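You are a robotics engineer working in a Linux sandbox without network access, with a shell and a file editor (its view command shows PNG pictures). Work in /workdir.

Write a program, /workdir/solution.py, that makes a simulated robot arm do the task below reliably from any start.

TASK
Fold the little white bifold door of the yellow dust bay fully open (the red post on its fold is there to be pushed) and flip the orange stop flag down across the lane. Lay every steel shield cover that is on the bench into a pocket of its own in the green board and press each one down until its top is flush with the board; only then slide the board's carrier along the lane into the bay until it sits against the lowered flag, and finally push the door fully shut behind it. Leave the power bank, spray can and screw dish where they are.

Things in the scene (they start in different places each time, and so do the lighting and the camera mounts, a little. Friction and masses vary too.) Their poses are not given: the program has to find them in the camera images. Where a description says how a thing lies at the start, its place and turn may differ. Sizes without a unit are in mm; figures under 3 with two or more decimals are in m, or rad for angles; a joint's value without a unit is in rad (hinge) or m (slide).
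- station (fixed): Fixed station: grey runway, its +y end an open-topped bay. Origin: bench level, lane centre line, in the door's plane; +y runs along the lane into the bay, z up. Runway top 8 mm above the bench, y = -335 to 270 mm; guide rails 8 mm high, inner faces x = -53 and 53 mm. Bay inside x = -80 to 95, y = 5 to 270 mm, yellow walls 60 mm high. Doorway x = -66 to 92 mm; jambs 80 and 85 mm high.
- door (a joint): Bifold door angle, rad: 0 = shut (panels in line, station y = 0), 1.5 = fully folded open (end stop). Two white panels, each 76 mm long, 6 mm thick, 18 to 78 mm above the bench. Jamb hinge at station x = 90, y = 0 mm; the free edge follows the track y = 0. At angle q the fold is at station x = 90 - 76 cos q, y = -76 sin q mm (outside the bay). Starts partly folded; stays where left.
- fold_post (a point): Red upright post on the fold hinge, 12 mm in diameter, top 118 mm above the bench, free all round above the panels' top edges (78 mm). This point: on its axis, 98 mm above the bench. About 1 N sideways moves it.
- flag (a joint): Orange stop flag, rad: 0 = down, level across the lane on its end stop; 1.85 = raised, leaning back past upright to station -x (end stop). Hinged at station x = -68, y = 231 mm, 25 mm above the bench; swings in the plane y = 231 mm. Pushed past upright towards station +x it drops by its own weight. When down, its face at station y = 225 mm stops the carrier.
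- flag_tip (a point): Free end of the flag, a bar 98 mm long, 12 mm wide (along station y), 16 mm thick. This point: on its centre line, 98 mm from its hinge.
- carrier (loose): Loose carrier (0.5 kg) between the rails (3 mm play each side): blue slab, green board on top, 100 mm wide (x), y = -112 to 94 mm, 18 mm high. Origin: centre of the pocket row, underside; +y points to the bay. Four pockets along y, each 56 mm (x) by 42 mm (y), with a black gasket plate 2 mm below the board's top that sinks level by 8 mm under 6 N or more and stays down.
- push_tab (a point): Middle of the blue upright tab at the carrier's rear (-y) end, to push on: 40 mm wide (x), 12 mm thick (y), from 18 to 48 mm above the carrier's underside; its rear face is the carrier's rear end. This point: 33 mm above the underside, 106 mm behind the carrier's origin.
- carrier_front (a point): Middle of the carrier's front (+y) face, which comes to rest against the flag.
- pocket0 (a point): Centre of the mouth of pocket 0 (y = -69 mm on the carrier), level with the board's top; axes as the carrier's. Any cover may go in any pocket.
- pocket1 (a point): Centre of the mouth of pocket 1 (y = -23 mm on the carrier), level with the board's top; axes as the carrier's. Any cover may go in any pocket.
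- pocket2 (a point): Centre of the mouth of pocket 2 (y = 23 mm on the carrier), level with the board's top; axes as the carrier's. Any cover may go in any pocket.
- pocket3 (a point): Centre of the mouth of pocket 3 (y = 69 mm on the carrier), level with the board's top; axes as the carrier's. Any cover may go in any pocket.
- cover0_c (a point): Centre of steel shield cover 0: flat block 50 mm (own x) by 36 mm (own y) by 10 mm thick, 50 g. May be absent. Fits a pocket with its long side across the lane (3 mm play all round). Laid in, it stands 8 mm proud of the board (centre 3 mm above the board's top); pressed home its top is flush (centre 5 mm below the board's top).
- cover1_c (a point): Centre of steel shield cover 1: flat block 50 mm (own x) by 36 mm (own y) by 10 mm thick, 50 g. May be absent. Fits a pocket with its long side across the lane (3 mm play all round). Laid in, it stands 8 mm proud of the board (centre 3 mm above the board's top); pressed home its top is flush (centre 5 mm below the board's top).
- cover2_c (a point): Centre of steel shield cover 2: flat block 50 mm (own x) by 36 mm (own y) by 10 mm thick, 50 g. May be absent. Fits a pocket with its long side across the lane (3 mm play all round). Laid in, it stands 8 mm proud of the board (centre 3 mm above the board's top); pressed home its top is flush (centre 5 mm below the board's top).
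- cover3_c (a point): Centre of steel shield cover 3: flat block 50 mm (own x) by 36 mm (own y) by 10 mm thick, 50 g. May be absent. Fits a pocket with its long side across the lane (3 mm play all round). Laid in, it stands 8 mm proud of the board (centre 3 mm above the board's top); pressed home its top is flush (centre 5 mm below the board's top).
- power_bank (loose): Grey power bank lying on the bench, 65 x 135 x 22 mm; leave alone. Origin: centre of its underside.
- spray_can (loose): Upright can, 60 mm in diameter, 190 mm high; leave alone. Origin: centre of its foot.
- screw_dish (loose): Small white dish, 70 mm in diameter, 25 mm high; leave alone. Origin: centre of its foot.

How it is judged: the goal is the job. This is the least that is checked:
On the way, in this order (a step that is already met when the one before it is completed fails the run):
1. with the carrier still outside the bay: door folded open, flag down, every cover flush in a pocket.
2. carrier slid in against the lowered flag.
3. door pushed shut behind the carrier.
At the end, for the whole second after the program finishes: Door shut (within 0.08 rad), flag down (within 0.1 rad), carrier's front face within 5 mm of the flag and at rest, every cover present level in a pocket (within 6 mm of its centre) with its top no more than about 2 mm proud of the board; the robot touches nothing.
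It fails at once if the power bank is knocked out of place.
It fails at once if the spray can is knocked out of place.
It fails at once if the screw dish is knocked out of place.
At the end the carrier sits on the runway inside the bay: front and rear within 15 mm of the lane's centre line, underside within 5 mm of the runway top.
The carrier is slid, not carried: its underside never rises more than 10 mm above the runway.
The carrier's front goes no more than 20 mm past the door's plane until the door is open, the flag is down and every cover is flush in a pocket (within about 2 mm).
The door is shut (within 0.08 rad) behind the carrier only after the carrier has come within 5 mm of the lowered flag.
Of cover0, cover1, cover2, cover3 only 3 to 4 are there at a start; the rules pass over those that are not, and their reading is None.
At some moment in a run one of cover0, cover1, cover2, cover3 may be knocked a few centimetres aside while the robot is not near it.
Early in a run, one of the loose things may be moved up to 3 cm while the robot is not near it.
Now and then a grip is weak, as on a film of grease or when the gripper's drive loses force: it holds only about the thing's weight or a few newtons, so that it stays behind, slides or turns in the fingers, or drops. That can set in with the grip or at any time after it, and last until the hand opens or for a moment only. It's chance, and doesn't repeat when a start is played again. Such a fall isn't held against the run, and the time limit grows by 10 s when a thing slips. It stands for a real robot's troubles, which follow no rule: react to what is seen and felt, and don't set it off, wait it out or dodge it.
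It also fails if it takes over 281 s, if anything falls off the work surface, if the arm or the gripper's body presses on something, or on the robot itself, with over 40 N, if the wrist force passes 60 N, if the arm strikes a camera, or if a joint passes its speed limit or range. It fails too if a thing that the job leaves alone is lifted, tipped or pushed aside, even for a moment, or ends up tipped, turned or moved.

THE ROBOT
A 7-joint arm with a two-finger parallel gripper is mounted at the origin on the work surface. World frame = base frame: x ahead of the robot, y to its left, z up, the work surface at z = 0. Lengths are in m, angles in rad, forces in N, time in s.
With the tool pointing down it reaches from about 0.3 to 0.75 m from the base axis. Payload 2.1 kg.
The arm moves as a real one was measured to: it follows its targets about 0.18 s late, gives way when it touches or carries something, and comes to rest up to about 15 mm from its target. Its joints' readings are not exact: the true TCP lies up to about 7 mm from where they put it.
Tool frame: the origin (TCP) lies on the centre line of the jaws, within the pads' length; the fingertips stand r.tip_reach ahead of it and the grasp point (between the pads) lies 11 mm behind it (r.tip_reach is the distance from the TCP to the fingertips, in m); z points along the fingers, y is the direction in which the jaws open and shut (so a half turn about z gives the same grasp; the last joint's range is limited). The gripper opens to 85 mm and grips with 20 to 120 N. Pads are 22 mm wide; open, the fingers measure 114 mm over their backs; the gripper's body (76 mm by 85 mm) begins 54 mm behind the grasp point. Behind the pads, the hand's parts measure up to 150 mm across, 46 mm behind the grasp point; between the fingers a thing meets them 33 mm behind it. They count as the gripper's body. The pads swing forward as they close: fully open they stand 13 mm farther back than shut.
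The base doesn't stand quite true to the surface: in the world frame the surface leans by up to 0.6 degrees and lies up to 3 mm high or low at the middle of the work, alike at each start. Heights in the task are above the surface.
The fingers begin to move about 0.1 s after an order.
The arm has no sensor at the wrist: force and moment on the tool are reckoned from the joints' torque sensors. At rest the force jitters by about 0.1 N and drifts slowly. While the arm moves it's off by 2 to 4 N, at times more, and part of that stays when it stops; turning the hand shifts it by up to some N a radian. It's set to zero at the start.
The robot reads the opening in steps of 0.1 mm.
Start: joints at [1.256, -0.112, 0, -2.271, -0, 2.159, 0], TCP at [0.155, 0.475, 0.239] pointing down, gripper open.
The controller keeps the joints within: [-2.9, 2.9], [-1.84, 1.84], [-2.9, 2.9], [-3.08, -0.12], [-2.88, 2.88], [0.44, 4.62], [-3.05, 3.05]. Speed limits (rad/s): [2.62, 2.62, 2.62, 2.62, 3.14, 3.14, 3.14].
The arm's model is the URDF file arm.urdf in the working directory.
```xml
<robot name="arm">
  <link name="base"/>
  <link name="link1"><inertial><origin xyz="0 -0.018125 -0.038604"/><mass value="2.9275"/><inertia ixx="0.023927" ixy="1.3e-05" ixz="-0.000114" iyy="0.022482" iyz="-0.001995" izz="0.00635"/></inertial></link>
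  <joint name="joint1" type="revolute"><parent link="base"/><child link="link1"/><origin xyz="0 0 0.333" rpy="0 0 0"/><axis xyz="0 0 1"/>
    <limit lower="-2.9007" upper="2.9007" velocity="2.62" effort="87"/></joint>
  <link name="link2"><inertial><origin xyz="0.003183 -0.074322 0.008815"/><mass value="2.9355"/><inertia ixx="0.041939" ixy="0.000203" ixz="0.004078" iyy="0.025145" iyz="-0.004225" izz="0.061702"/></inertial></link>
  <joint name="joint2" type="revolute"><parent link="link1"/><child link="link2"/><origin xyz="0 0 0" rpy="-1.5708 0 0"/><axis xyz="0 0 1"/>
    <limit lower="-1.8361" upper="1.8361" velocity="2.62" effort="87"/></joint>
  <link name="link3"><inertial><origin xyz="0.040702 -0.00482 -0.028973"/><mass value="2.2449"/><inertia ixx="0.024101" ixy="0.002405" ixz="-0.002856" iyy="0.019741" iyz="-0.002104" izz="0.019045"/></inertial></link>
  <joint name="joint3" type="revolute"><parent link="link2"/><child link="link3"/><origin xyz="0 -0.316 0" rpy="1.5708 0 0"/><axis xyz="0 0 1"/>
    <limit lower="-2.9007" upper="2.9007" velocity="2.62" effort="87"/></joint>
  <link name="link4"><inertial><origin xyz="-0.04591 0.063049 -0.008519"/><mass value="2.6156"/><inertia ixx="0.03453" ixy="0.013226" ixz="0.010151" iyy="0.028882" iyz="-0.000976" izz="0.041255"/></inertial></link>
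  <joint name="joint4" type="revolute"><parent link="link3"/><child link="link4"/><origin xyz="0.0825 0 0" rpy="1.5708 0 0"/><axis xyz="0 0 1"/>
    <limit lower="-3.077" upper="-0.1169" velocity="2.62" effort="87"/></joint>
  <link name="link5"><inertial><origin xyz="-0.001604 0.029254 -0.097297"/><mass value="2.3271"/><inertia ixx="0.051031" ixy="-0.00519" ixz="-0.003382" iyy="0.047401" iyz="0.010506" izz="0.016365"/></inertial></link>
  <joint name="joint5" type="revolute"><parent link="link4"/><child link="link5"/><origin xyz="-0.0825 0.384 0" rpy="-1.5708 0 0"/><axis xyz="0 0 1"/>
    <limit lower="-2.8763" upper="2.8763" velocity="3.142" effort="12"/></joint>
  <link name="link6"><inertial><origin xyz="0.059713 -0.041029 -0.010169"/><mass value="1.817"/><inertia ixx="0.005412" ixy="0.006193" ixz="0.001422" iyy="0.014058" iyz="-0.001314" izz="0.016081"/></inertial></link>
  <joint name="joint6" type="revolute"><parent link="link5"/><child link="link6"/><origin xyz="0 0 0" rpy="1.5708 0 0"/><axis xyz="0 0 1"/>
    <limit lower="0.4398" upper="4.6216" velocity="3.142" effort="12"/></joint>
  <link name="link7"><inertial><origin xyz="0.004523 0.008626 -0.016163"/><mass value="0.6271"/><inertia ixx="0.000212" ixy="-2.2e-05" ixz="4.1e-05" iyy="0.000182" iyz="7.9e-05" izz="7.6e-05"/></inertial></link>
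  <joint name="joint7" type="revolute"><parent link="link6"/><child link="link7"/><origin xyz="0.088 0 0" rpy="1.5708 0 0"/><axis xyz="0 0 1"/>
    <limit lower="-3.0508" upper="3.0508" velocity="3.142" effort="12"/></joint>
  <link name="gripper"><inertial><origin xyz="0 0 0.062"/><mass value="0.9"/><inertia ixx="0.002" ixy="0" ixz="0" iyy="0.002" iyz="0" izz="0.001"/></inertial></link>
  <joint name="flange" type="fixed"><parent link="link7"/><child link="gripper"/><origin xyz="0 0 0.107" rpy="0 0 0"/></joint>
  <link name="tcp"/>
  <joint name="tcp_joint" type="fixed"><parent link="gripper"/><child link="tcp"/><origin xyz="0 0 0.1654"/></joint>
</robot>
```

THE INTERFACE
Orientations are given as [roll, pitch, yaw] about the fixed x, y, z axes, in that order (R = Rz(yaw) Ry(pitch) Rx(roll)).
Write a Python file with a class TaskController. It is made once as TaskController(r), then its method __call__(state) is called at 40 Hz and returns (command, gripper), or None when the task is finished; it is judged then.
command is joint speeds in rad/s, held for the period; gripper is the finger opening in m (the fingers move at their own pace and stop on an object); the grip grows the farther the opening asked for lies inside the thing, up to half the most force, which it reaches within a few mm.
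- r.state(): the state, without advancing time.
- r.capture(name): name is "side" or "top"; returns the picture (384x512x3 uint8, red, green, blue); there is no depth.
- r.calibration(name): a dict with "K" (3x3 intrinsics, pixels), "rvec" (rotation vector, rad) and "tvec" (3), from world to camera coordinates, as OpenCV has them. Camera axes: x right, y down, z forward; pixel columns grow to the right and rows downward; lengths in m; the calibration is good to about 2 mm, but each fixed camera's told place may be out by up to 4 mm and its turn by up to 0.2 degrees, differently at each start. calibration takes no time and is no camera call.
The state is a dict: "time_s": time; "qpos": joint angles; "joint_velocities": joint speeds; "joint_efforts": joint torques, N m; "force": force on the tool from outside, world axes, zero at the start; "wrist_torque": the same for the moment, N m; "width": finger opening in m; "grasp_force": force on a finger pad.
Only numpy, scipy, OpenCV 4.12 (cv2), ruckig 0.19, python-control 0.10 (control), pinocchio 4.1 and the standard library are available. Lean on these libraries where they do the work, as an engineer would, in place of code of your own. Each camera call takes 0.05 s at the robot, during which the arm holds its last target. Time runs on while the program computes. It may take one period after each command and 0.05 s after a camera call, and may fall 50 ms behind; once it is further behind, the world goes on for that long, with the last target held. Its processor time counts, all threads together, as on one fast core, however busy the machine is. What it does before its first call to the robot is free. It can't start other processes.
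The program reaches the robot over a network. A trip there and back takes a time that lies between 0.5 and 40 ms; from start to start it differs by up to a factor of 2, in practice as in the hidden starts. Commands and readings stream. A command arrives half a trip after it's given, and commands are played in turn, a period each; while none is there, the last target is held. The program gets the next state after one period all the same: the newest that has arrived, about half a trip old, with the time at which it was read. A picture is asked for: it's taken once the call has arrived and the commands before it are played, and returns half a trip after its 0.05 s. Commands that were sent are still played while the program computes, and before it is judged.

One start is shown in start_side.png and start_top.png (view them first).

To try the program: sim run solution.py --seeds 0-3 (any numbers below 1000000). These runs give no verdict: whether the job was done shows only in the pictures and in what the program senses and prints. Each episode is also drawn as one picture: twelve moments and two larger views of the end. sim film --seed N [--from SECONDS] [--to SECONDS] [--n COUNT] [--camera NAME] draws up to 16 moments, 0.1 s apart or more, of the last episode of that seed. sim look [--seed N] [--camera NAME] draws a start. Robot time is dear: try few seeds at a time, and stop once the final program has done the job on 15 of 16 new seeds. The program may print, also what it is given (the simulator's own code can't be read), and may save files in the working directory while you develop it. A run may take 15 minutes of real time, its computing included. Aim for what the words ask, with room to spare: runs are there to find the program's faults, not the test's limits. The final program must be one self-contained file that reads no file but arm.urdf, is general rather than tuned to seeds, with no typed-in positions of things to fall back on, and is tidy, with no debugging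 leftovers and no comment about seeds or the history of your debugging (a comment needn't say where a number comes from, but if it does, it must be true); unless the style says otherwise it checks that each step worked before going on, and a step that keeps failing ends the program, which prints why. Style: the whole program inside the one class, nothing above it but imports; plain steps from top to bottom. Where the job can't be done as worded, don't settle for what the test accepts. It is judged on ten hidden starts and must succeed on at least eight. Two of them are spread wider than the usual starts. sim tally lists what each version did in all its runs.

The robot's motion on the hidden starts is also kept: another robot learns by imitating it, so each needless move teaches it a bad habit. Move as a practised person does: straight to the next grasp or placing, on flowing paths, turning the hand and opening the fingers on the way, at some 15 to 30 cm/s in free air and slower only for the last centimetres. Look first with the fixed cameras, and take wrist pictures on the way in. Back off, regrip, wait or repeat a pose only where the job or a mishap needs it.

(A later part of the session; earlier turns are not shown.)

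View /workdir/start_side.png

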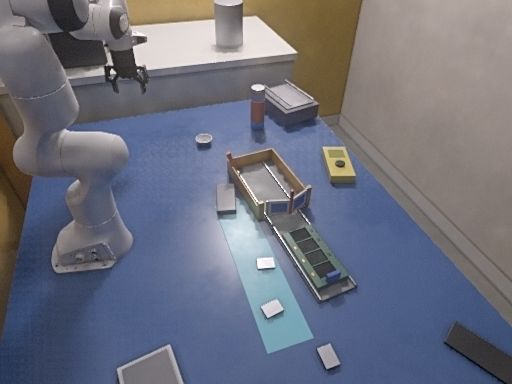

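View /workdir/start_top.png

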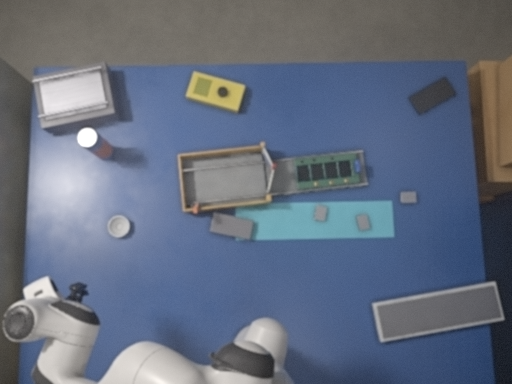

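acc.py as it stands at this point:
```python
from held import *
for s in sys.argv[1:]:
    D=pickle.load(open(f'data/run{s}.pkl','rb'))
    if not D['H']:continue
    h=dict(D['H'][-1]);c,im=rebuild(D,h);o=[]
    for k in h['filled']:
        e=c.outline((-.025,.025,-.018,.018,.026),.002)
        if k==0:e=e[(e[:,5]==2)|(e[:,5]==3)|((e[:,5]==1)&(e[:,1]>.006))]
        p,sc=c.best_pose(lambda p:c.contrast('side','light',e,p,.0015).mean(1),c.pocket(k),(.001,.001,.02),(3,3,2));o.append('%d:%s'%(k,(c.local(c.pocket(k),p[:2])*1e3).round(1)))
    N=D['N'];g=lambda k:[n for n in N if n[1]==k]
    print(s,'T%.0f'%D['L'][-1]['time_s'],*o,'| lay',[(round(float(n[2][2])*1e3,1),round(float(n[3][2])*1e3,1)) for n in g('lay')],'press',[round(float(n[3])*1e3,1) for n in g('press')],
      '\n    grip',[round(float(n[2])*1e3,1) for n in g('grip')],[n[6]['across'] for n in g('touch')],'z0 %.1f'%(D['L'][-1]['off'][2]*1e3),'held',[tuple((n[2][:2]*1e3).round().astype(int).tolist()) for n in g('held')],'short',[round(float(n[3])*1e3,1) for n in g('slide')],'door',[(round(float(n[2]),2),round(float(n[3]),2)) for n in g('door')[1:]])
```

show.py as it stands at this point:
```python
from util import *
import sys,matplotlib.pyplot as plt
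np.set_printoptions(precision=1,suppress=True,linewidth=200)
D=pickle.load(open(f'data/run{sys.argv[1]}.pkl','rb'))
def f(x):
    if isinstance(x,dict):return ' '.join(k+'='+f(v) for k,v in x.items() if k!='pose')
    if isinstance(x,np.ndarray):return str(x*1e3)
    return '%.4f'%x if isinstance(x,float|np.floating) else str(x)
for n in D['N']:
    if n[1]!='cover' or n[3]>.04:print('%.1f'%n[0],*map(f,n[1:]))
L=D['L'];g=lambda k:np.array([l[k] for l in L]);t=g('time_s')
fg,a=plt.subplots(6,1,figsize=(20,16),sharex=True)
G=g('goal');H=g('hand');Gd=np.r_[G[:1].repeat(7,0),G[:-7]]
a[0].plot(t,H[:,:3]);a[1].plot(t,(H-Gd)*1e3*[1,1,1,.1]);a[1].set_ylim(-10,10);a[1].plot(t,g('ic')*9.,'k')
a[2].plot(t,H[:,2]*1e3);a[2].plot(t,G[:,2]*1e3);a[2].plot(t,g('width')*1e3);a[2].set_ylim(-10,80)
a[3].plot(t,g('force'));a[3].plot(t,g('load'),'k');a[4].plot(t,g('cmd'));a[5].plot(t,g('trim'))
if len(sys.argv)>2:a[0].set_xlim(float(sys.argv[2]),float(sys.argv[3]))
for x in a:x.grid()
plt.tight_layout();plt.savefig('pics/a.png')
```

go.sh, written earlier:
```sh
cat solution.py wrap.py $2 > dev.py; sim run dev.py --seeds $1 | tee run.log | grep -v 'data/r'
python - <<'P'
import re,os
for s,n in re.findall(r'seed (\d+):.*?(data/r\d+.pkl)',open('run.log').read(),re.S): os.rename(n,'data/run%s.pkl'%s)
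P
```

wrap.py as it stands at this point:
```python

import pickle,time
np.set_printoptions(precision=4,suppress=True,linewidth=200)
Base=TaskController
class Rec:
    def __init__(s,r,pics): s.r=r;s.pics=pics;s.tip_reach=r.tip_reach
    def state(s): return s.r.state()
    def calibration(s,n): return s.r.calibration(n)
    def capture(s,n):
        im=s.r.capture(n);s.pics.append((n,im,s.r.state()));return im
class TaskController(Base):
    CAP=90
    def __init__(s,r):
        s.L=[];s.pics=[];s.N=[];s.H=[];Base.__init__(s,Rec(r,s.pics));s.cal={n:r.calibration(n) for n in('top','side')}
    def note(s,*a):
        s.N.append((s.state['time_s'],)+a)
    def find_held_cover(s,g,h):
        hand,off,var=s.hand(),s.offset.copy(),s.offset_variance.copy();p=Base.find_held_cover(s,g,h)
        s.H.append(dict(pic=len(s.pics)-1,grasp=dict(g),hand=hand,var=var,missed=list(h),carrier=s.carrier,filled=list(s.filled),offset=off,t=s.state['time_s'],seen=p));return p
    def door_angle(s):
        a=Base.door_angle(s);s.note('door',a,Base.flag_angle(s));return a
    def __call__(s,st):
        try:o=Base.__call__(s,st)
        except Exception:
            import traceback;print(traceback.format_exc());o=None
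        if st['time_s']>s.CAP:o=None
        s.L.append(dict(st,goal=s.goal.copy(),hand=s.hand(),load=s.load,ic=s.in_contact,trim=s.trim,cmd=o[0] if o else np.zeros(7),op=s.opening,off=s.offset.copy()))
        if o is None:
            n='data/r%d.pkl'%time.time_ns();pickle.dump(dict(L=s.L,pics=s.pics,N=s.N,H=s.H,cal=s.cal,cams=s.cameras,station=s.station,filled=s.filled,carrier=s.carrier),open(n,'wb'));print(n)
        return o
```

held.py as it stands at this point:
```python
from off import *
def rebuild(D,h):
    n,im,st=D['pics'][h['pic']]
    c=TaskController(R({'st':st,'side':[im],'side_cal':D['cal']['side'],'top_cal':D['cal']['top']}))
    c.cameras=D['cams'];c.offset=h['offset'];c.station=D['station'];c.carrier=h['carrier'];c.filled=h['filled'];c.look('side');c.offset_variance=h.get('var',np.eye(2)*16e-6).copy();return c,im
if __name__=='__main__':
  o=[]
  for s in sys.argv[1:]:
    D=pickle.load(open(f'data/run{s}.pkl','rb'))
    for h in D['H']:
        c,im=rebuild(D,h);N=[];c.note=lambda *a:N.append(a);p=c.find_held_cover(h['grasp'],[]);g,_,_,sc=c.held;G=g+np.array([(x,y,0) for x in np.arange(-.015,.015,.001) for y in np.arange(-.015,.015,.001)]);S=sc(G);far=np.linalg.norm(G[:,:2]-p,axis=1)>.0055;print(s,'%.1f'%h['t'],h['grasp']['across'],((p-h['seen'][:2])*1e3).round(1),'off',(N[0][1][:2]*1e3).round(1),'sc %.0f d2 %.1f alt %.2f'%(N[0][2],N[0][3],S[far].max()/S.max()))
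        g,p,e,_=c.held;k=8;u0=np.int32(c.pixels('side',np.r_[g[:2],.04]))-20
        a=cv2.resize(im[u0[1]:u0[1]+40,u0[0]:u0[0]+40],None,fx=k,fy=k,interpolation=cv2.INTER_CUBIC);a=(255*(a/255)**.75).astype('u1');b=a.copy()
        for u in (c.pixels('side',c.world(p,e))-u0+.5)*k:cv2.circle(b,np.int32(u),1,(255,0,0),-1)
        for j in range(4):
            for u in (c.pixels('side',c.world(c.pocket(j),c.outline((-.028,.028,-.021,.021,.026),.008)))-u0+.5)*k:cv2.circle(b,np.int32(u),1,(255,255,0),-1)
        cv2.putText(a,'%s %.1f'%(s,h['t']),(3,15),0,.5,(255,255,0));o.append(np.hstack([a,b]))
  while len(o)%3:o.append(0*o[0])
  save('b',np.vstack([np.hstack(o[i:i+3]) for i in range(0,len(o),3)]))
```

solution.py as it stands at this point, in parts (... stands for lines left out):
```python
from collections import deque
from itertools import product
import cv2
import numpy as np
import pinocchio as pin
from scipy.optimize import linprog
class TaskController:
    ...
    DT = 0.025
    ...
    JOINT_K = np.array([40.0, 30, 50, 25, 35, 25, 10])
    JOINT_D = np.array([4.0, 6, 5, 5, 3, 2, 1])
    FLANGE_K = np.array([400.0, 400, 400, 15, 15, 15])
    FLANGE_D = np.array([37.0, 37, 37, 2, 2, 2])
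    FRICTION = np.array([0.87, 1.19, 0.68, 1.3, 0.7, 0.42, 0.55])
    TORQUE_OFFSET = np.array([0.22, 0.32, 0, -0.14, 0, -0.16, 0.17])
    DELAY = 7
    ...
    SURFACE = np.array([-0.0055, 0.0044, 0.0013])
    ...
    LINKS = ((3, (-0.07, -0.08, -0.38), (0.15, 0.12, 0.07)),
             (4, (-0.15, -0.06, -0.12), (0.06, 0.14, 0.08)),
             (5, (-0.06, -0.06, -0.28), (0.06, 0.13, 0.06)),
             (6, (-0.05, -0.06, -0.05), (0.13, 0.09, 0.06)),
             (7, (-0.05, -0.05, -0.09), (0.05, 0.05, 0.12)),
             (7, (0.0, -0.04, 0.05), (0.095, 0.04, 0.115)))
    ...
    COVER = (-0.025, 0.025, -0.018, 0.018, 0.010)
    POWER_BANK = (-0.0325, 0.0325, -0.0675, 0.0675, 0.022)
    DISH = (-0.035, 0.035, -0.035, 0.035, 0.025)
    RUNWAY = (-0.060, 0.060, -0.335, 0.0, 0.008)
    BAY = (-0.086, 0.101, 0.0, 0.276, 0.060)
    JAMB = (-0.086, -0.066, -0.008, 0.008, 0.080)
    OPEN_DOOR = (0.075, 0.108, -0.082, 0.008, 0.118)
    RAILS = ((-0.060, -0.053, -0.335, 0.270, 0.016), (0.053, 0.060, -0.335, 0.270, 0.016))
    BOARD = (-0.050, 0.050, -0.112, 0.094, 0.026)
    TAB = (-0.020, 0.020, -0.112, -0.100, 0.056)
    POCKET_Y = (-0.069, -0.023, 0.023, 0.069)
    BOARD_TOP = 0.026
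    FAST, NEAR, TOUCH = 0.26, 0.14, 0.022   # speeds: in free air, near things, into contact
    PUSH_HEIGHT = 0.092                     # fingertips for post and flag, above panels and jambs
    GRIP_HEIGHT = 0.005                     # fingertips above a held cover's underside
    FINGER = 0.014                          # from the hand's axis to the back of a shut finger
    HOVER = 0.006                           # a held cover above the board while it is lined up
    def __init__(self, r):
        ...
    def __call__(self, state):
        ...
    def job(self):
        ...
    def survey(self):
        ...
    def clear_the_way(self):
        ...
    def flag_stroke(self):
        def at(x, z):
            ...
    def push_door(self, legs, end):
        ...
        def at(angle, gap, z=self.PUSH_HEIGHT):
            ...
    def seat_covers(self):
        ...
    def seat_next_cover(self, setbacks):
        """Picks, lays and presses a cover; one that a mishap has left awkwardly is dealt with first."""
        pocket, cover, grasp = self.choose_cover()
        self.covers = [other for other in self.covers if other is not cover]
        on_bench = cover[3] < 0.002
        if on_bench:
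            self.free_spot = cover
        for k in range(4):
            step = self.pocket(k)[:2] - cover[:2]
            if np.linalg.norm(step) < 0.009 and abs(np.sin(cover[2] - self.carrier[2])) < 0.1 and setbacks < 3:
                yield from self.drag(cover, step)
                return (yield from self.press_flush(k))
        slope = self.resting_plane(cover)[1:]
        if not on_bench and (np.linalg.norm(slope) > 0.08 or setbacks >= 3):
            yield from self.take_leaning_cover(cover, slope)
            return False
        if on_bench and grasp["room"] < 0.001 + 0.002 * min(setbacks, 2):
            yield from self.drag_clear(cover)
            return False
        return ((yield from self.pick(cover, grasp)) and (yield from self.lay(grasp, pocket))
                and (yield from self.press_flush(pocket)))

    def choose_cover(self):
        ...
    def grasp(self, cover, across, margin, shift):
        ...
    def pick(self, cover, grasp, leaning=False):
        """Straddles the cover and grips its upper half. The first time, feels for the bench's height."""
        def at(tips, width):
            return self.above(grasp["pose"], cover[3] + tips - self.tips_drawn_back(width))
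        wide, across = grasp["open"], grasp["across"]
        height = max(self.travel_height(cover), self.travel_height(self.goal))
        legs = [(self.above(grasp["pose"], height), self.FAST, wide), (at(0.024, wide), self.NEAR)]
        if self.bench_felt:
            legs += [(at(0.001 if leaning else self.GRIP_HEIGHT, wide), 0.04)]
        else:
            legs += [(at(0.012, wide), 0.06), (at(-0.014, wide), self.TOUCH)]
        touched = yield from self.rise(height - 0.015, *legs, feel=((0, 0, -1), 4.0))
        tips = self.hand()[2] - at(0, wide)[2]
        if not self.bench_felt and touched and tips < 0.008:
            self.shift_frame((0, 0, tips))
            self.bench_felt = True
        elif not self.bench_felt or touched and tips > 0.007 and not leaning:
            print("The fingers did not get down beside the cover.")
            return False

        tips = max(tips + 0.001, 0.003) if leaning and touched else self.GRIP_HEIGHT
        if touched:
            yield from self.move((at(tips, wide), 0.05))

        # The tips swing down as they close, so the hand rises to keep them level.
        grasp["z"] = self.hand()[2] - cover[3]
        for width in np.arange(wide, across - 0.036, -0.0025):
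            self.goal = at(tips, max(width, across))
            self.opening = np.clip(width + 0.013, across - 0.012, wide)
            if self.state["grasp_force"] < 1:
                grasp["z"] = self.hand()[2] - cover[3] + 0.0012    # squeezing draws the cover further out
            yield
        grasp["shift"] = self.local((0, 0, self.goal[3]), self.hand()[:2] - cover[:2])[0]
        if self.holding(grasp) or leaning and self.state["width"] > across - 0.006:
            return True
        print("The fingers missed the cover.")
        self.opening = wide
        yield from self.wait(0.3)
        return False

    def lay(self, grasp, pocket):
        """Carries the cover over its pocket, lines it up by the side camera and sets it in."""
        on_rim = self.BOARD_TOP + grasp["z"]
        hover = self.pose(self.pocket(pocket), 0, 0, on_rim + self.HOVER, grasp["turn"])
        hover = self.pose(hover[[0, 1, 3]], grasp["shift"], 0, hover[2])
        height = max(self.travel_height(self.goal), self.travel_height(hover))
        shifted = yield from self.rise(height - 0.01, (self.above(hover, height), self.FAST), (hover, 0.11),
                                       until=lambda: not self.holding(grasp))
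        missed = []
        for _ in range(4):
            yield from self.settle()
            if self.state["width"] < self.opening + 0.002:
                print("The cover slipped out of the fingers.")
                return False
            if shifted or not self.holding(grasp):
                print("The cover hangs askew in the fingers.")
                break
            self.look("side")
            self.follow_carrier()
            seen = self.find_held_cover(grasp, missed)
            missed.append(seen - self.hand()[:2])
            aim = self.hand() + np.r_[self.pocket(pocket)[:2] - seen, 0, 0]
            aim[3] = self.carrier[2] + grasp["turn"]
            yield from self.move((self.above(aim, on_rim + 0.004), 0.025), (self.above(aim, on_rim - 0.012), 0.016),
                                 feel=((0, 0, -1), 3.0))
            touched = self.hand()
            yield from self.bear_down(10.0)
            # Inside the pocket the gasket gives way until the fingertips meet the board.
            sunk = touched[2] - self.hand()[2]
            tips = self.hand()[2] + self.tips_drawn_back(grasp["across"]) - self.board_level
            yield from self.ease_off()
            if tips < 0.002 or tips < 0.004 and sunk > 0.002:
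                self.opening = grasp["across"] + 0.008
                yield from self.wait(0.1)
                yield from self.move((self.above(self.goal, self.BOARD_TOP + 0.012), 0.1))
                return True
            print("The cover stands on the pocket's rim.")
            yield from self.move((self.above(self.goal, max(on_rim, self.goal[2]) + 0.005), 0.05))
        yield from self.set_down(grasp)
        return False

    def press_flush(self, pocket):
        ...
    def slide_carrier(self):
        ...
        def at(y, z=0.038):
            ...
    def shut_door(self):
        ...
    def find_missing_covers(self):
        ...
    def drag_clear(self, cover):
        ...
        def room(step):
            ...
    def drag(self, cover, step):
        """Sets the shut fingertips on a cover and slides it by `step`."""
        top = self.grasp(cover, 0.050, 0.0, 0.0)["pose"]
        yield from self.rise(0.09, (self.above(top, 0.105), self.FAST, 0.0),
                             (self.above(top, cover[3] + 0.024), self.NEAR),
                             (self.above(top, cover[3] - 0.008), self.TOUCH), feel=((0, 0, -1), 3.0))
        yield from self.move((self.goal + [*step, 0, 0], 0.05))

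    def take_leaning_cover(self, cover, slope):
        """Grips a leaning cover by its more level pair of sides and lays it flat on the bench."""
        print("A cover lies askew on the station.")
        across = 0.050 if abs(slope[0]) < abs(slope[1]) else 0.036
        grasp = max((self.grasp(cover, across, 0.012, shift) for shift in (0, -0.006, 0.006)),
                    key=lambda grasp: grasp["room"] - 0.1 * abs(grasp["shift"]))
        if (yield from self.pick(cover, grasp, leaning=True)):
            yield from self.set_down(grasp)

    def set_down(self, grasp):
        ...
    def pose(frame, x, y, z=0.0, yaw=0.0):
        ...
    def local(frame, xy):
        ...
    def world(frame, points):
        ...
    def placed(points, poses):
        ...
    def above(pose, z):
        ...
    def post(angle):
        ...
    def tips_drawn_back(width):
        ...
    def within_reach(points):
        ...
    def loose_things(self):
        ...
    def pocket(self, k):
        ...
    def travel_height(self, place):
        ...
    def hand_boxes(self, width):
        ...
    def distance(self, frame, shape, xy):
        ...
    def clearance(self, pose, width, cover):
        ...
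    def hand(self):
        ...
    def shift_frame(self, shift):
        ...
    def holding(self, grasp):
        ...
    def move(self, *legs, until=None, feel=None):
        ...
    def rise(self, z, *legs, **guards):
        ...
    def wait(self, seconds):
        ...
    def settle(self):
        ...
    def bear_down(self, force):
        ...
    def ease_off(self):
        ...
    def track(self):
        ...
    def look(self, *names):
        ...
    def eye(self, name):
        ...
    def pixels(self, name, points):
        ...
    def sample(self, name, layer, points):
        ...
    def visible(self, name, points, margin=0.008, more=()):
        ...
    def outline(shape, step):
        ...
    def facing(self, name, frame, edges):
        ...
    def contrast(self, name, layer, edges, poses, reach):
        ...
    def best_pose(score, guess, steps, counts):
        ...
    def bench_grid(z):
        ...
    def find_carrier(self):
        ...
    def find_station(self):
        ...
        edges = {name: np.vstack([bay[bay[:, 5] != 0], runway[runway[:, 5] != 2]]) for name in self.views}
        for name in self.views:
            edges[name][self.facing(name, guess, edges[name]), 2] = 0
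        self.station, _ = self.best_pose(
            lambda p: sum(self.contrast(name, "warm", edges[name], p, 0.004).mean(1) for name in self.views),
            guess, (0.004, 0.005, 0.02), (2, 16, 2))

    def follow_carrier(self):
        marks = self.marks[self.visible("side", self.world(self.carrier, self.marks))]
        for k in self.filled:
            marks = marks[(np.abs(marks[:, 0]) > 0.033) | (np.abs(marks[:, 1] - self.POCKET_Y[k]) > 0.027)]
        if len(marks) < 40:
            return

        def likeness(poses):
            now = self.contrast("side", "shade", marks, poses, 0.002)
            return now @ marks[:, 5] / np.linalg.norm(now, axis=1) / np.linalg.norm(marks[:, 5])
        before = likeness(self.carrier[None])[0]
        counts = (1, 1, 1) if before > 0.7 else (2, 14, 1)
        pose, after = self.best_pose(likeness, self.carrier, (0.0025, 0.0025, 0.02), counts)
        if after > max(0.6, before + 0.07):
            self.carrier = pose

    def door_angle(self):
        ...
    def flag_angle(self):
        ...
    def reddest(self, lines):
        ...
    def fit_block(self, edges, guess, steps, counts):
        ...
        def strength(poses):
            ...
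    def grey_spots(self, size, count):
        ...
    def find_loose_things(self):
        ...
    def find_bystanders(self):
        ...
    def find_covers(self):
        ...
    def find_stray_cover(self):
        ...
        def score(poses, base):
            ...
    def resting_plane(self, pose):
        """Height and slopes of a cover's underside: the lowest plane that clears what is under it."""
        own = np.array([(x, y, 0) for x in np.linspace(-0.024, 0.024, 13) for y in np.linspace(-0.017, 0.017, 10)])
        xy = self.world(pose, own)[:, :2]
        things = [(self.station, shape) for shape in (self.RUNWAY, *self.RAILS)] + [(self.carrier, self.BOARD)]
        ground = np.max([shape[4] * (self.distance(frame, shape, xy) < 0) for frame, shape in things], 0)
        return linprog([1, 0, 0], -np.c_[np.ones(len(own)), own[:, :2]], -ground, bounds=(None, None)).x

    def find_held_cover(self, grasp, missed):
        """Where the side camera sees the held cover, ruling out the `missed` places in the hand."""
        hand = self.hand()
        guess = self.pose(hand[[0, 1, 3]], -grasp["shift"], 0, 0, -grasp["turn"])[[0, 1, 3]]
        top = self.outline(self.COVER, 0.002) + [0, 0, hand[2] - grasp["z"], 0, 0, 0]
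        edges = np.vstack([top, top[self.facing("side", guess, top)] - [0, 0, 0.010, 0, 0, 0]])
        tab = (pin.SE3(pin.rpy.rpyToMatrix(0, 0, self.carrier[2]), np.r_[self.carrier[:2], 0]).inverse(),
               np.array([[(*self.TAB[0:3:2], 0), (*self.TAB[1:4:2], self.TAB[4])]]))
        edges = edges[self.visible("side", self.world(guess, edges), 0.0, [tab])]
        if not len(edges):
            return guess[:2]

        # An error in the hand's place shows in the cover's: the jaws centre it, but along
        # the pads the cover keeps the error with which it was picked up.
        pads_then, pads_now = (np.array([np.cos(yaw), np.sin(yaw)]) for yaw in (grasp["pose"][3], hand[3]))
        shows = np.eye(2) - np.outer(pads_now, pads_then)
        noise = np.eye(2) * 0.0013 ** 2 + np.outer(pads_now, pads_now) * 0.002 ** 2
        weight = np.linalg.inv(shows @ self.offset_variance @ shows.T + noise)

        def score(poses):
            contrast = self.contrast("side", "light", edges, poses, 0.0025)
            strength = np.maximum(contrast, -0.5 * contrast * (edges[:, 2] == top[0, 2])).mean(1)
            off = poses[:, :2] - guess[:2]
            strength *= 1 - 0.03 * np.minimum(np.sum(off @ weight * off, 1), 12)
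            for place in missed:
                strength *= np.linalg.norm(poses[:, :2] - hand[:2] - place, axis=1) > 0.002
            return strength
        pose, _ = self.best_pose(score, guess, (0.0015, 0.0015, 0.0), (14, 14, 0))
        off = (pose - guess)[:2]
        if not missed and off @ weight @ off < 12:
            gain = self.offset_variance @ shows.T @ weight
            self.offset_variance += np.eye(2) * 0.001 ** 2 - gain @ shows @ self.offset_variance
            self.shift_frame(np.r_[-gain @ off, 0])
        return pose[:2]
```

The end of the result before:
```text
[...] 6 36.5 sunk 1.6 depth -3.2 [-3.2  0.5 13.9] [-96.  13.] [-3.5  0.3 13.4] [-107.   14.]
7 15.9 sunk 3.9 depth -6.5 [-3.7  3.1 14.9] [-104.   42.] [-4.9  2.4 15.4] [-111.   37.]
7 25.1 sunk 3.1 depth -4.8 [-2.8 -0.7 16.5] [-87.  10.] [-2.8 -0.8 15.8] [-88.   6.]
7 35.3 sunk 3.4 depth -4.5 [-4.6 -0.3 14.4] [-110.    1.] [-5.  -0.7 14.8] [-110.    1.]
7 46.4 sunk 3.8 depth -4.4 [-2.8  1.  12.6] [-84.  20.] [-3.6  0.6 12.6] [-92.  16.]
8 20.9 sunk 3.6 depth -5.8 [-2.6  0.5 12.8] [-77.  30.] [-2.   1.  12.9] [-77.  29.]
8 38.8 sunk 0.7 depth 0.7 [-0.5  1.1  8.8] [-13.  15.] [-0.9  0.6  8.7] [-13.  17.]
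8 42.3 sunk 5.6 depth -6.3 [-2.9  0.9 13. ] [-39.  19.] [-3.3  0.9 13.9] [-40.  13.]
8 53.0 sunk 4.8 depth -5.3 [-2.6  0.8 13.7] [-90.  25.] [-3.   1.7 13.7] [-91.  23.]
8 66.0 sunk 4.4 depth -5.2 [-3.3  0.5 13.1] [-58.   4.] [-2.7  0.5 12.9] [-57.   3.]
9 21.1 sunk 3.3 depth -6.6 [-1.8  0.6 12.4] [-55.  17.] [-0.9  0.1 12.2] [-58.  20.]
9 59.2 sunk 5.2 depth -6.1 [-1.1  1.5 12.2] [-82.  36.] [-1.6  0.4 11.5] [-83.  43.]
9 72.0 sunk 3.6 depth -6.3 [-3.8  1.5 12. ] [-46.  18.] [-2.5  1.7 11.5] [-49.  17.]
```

```bash
cd /workdir && python3 - <<'EOF'
s=open('solution.py').read()
def rep(a,b):
    global s
    assert s.count(a)==1,(a,s.count(a))
    s=s.replace(a,b)
rep('''    def follow_carrier(self):
''','''    def follow_carrier(self):
        """Takes a new place for the carrier if the board's marks clearly match better there."""
''')
rep('''        if after > max(0.6, before + 0.07):
''','''        # With most marks hidden by the hand, its shadow alone can sway the match.
        if after > max(0.65, before + (0.07 if len(marks) > 600 else 0.3)):
''')
rep('''        missed = []
        for _ in range(4):
''','''        for nudge in ((0, 0), (0, 0.0025), (0, -0.0025), (0.0025, 0), (-0.0025, 0)):
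''')
rep('''            seen = self.find_held_cover(grasp, missed)
            missed.append(seen - self.hand()[:2])
            aim = self.hand() + np.r_[self.pocket(pocket)[:2] - seen, 0, 0]
''','''            seen = self.find_held_cover(grasp, learn=not any(nudge))
            aim = self.hand() + np.r_[self.pose(self.pocket(pocket), *nudge)[:2] - seen, 0, 0]
''')
rep('''    def find_held_cover(self, grasp, missed):
        """Where the side camera sees the held cover, ruling out the `missed` places in the hand."""''',
'''    def find_held_cover(self, grasp, learn):
        """Where the side camera sees the held cover; may `learn` the joint readings' error from it."""''')
rep('''            strength *= 1 - 0.03 * np.minimum(np.sum(off @ weight * off, 1), 12)
            for place in missed:
                strength *= np.linalg.norm(poses[:, :2] - hand[:2] - place, axis=1) > 0.002
            return strength
''','''            return strength * (1 - 0.03 * np.minimum(np.sum(off @ weight * off, 1), 12))
''')
rep("if not missed and off","if learn and off")
rep('''        for k in range(4):
            step = self.pocket(k)[:2] - cover[:2]
            if np.linalg.norm(step) < 0.009 and abs(np.sin(cover[2] - self.carrier[2])) < 0.1 and setbacks < 3:
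                yield from self.drag(cover, step)
                return (yield from self.press_flush(k))
        slope = self.resting_plane(cover)[1:]
        if not on_bench and (np.linalg.norm(slope) > 0.08 or setbacks >= 3):
            yield from self.take_leaning_cover(cover, slope)
            return False
''','''        slope = np.abs(self.resting_plane(cover)[1:])
        if not on_bench and np.linalg.norm(slope) > 0.08:
            yield from self.take_leaning_cover(cover, 0.050 if slope[0] < slope[1] else 0.036)
            return False
        if not on_bench and setbacks in (2, 5):
            yield from self.take_leaning_cover(cover, 0.050 if setbacks == 2 or pocket == 0 else 0.036)
            return False
        for k in range(4):
            step = self.pocket(k)[:2] - cover[:2]
            if np.linalg.norm(step) < 0.009 and abs(np.sin(cover[2] - self.carrier[2])) < 0.1:
                yield from self.drag(cover, step + np.clip(step, -0.002, 0.002))
                return (yield from self.press_flush(k))
''')
rep('''    def take_leaning_cover(self, cover, slope):
        """Grips a leaning cover by its more level pair of sides and lays it flat on the bench."""
        print("A cover lies askew on the station.")
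        across = 0.050 if abs(slope[0]) < abs(slope[1]) else 0.036
''','''    def take_leaning_cover(self, cover, across):
        """Grips a leaning cover low down, over the side `across`, and lays it flat on the bench."""
        print("A cover lies askew on the station.")
''')
rep('''        tips = max(tips + 0.001, 0.003) if leaning and touched else self.GRIP_HEIGHT
''','''        tips = max(tips + 0.001 if touched else 0, 0.003) if leaning else self.GRIP_HEIGHT
''')
open('solution.py','w').write(s)
w=open('wrap.py').read()
w=w.replace("def find_held_cover(s,g,h):","def find_held_cover(s,g,learn):").replace("Base.find_held_cover(s,g,h)","Base.find_held_cover(s,g,learn)").replace("missed=list(h),","")
open('wrap.py','w').write(w)
h=open('held.py').read().replace("h['grasp'],[])","h['grasp'],True)");open('held.py','w').write(h)
EOF
bash go.sh 300,302,303; python3 acc.py 300 302 303 3 4 5 6 7; for s in 300 303; do python3 show.py $s | grep -E 'grip|lay|held|aim'; done
```

```text
seed 300: ran (67.98 s, 1.05 s of it while the program computed)
  peaks (forces smoothed over 0.04 s; joint_speed as a share of its limit): {'wrist_N': 18.42, 'joint_speed': 0.49}
  printed:
    The cover stands on the pocket's rim.
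    The cover stands on the pocket's rim.
    The cover stands on the pocket's rim.
    Done.
seed 302: ran (61.3 s, 0.97 s of it while the program computed)
  peaks (forces smoothed over 0.04 s; joint_speed as a share of its limit): {'wrist_N': 18.28, 'joint_speed': 0.49}
  printed:
    The cover stands on the pocket's rim.
    Done.
seed 303: ran (55.88 s, 1.02 s of it while the program computed)
  peaks (forces smoothed over 0.04 s; joint_speed as a share of its limit): {'wrist_N': 17.53, 'joint_speed': 0.46}
  printed:
    The cover stands on the pocket's rim.
    Done.
seed 300 drawn, picture: /workdir/pics/film_99_300.png
seed 302 drawn, picture: /workdir/pics/film_99_302.png
seed 303 drawn, picture: /workdir/pics/film_99_303.png
3 run
300 T66 0:[ 2. -1.] 1:[ 0.6 -0.6] 2:[-0.3 -0.1] | lay [(-5.7, -5.9), (-1.5, -4.5), (-1.5, -4.4), (-0.4, -1.3), (-0.4, -1.4), (-0.5, -1.3), (-2.3, -4.7)] press [0.1, 0.0, 0.0, 0.0] 
    grip [3.6, 2.6, 2.5, 4.5] [0.05, 0.05, 0.05, 0.036] z0 -0.1 held [(2, 2), (1, 2), (0, 2), (2, 1), (2, 0), (2, -1), (2, 0)] short [0.8] door [(1.5, 0.05), (0.04, 0.15)]
302 T60 0:[ 1.9 -1. ] 1:[ 0.1 -2.1] 2:[ 0.9 -0.7] | lay [(-1.9, -5.9), (-2.7, -5.2), (-5.1, -5.1), (-0.8, -1.9), (-0.7, -5.2)] press [-0.0, -0.0, -0.0, 0.0] 
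    grip [3.7, 3.0, 2.7, 4.6] [0.05, 0.05, 0.05, 0.036] z0 -0.2 held [(2, 1), (1, -2), (0, 0), (-1, 0), (-1, 0)] short [0.4] door [(1.49, 0.0), (0.01, 0.1)]
303 T54 1:[-0.4 -3.3] 2:[-0.4  0.4] | lay [(0.5, -0.6), (-1.5, -6.2), (-1.6, -4.8), (-1.2, -4.5)] press [-0.2, 0.1, 0.0] 
    grip [3.7, 2.3, 2.1] [0.05, 0.05, 0.05] z0 0.4 held [(3, 13), (1, 5), (-1, 0), (-1, 1)] short [-4.0] door [(1.47, 0.1), (-0.02, 0.2)]
3 T58 0:[0.3 0.5] 1:[ 0.4 -0.3] 2:[-0.2  0. ] | lay [(-2.2, -6.7), (-1.6, -4.8), (-1.8, -4.5), (-2.8, -4.0)] press [-0.7, -0.5, -0.3, 0.1] 
    grip [3.8, 2.1, 2.0, 1.8] [0.05, 0.05, 0.05, 0.05] z0 -2.1 held [(0, 1), (0, -1), (0, -2), (0, 1)] short [2.0] door [(1.5, 0.05), (0.04, 0.1)]
4 T49 1:[-0.1  0. ] 2:[0.4 0.1] | lay [(-2.7, -5.7), (-1.8, -4.1), (-1.0, -4.2)] press [-0.8, -0.5, -0.3] 
    grip [2.7, 1.2, 1.6] [0.05, 0.05, 0.05] z0 -1.6 held [(-4, 3), (-1, -1), (0, -3)] short [1.0] door [(1.47, 0.05), (-0.02, 0.1)]
5 T56 0:[ 1.8 -2. ] 1:[ 1.  -0.2] 2:[1.  1.3] | lay [(-3.2, -7.2), (-1.9, -5.2), (-1.4, -4.1), (-1.9, -2.9)] press [-1.1, -0.8, -0.6, -0.4] 
    grip [3.7, 2.2, 1.3, 3.9] [0.05, 0.05, 0.05, 0.036] z0 -2.1 held [(0, 2), (-1, 0), (-1, 2), (1, 2)] short [1.0] door [(1.47, 0.1), (-0.0, 0.15)]
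6 T50 1:[2.1 2.9] 2:[-0.5  0.1] | lay [(-5.9, -5.9), (-1.6, -3.6), (-1.6, -3.2)] press [0.4, 0.5, 0.8] 
    grip [3.7, 1.9, 1.8] [0.05, 0.05, 0.05] z0 -2.7 held [(0, 0), (0, 0), (0, 2)] short [1.7] door [(1.49, 0.05), (0.01, 0.1)]
7 T59 0:[ 0.5 -1.3] 1:[-2.2 -3.7] 2:[ 0.2 -0.4] | lay [(-2.6, -6.5), (-1.7, -4.8), (-1.1, -4.5), (-0.5, -4.4)] press [-0.5, -0.3, -0.0, 0.2] 
    grip [3.6, 2.1, 2.1, 2.2] [0.05, 0.05, 0.05, 0.05] z0 -1.7 held [(-2, 4), (-1, 0), (-1, -1), (-1, 1)] short [3.8] door [(1.48, 0.05), (0.05, 0.15)]
12.1 grip 0.0036 0.0038 0.0475 61.4942
14.4 held [1.7 2.1 0. ] 0 1.4688
14.4 aim 0 [-1.1 -2.5  0.   0.5] [-1.1 -1.2 -0.1]
16.1 lay [-0.2  0.1 -5.7 -0.4] [ 0.7 -0.3 -5.9 -0.3] 0.0008 0.0002
22.0 grip 0.0026 0.0030 0.0477 62.2270
24.5 held [0.7 1.7 0. ] 0 0.2314
24.5 aim 1 [-0.3 -1.7  0.   0.8] [-1.5 -2.6 -0.1]
25.8 lay [-0.3 -0.1 -1.5 -0.3] [-0.3 -0.2 -4.5 -0.3] 0.0010 0.0030
32.3 grip 0.0025 0.0029 0.0477 62.2581
35.2 held [0.2 2.4 0. ] 0 0.2985
35.2 aim 2 [ 0.2 -2.6  0.  -0.4] [-1.6 -3.6 -0.1]
36.6 lay [-0.4 -0.3 -1.5  0. ] [-0.3 -0.3 -4.4  0. ] 0.0010 0.0030
43.0 grip 0.0045 0.0045 0.0337 60.3435
44.8 held [2.  0.7 0. ] 0 0.6145
44.8 aim 3 [-2.1 -0.4  0.  -0.2] [-1.8 -4.3 -0.1]
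46.1 lay [-0.1 -0.6 -0.4  0.5] [ 0.3 -0.7 -1.3  0.5] 0.0041 0.0009
47.0 held [1.8 0.4 0. ] 0 0.4948
47.0 aim 3 [-0.3  3.   0.  -0.6] [-1.8 -4.3 -0.1]
48.4 lay [-0.5 -0.3 -0.4  2.8] [ 0.2 -0.4 -1.4  1.9] 0.0040 0.0009
49.3 held [ 1.9 -0.7  0. ] 0 0.8417
49.3 aim 3 [-0.7 -3.6  0.  -1.8] [-1.8 -4.3 -0.1]
50.7 lay [-0.7 -0.1 -0.5 -0.6] [-0.  -0.3 -1.3 -0.7] 0.0041 0.0009
51.7 held [ 1.8 -0.1  0. ] 0 0.5185
51.7 aim 3 [2.5 2.2 0.  0.5] [-1.8 -4.3 -0.1]
53.1 lay [-0.4  0.2 -2.3  1.7] [-0.4  0.2 -4.7  0.1] 0.0007 0.0024
12.4 grip 0.0037 0.0038 0.0472 61.8465
15.3 held [ 2.9 12.6  0. ] 0 4.3487
15.3 aim 1 [ -2.4 -12.7   0.   -2.5] [-2.2 -7.4  0.4]
17.0 lay [-0.2 -0.1  0.5  0.1] [-0.   0.  -0.6  0.3] 0.0062 0.0011
18.0 held [0.6 5.  0. ] 0 1.9375
18.0 aim 1 [-0.   3.   0.   0.1] [-2.2 -7.4  0.4]
19.4 lay [-0.7  0.2 -1.5  2. ] [-0.6  0.4 -6.2  1.8] 0.0006 0.0046
25.5 grip 0.0023 0.0027 0.0476 61.8740
28.2 held [-0.8 -0.1  0. ] 0 0.1782
28.2 aim 2 [0.7 0.2 0.  1.6] [-1.7 -7.3  0.4]
29.5 lay [-0.  -0.3 -1.6 -1.6] [ 0.  -0.2 -4.8 -1.5] 0.0009 0.0032
35.7 grip 0.0021 0.0024 0.0476 61.6553
38.5 held [-0.6  1.3  0. ] 0 0.2628
38.5 aim 3 [ 0.3 -1.2  0.   0.1] [-1.2 -7.5  0.4]
39.9 lay [-0.4 -0.1 -1.2 -0. ] [-0.3 -0.  -4.5  0.1] 0.0008 0.0033
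```

```bash
cd /workdir && python3 show.py 302 | grep -E 'grip|lay|held|aim' | tail -7; python3 held.py 300 303 302
```

View /workdir/pics/b.png

```text
41.7 grip 0.0046 0.0045 0.0337 60.2315
43.5 held [-0.7  0.3  0. ] 0 0.0930
43.5 aim 3 [ 0.5 -0.6  0.   1.7] [-2.3 -0.9 -0.2]
44.7 lay [-0.2  0.2 -0.8 -0.9] [ 0.6 -0.1 -1.9 -0.7] 0.0037 0.0011
45.7 held [-0.7  0.2  0. ] 0 0.0859
45.7 aim 3 [-0.6  2.5  0.   0.3] [-2.3 -0.9 -0.2]
47.0 lay [-0.2  0.2 -0.7  1.3] [ 0.3  0.1 -5.2  1.4] 0.0005 0.0045
300 14.4 0.05 [0. 0.] off [1.7 2.1] sc 0 d2 1.5 alt 0.65
300 24.5 0.05 [0. 0.] off [0.7 1.7] sc 0 d2 0.2 alt 0.62
300 35.2 0.05 [0. 0.] off [0.2 2.4] sc 0 d2 0.3 alt 0.54
300 44.8 0.036 [0. 0.] off [2.  0.7] sc 0 d2 0.6 alt 0.82
300 47.0 0.036 [0. 0.] off [1.8 0.4] sc 0 d2 0.5 alt 0.73
300 49.3 0.036 [0. 0.] off [ 1.9 -0.7] sc 0 d2 0.8 alt 0.66
300 51.7 0.036 [0. 0.] off [ 1.8 -0.1] sc 0 d2 0.5 alt 0.82
303 15.3 0.05 [0. 0.] off [ 2.9 12.6] sc 0 d2 4.3 alt 0.94
303 18.0 0.05 [0. 0.] off [0.6 5. ] sc 0 d2 1.9 alt 0.84
303 28.2 0.05 [0. 0.] off [-0.8 -0.1] sc 0 d2 0.2 alt 0.84
303 38.5 0.05 [0. 0.] off [-0.6  1.3] sc 0 d2 0.3 alt 0.62
302 14.2 0.05 [0. 0.] off [1.7 0.6] sc 0 d2 0.5 alt 0.71
302 23.9 0.05 [0. 0.] off [ 1.1 -2.1] sc 0 d2 0.8 alt 0.52
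302 34.3 0.05 [0. 0.] off [ 0.3 -0.1] sc 0 d2 0.0 alt 0.60
302 43.5 0.036 [0. 0.] off [-0.7  0.3] sc 0 d2 0.1 alt 0.61
302 45.7 0.036 [0. 0.] off [-0.7  0.2] sc 0 d2 0.1 alt 0.56
```

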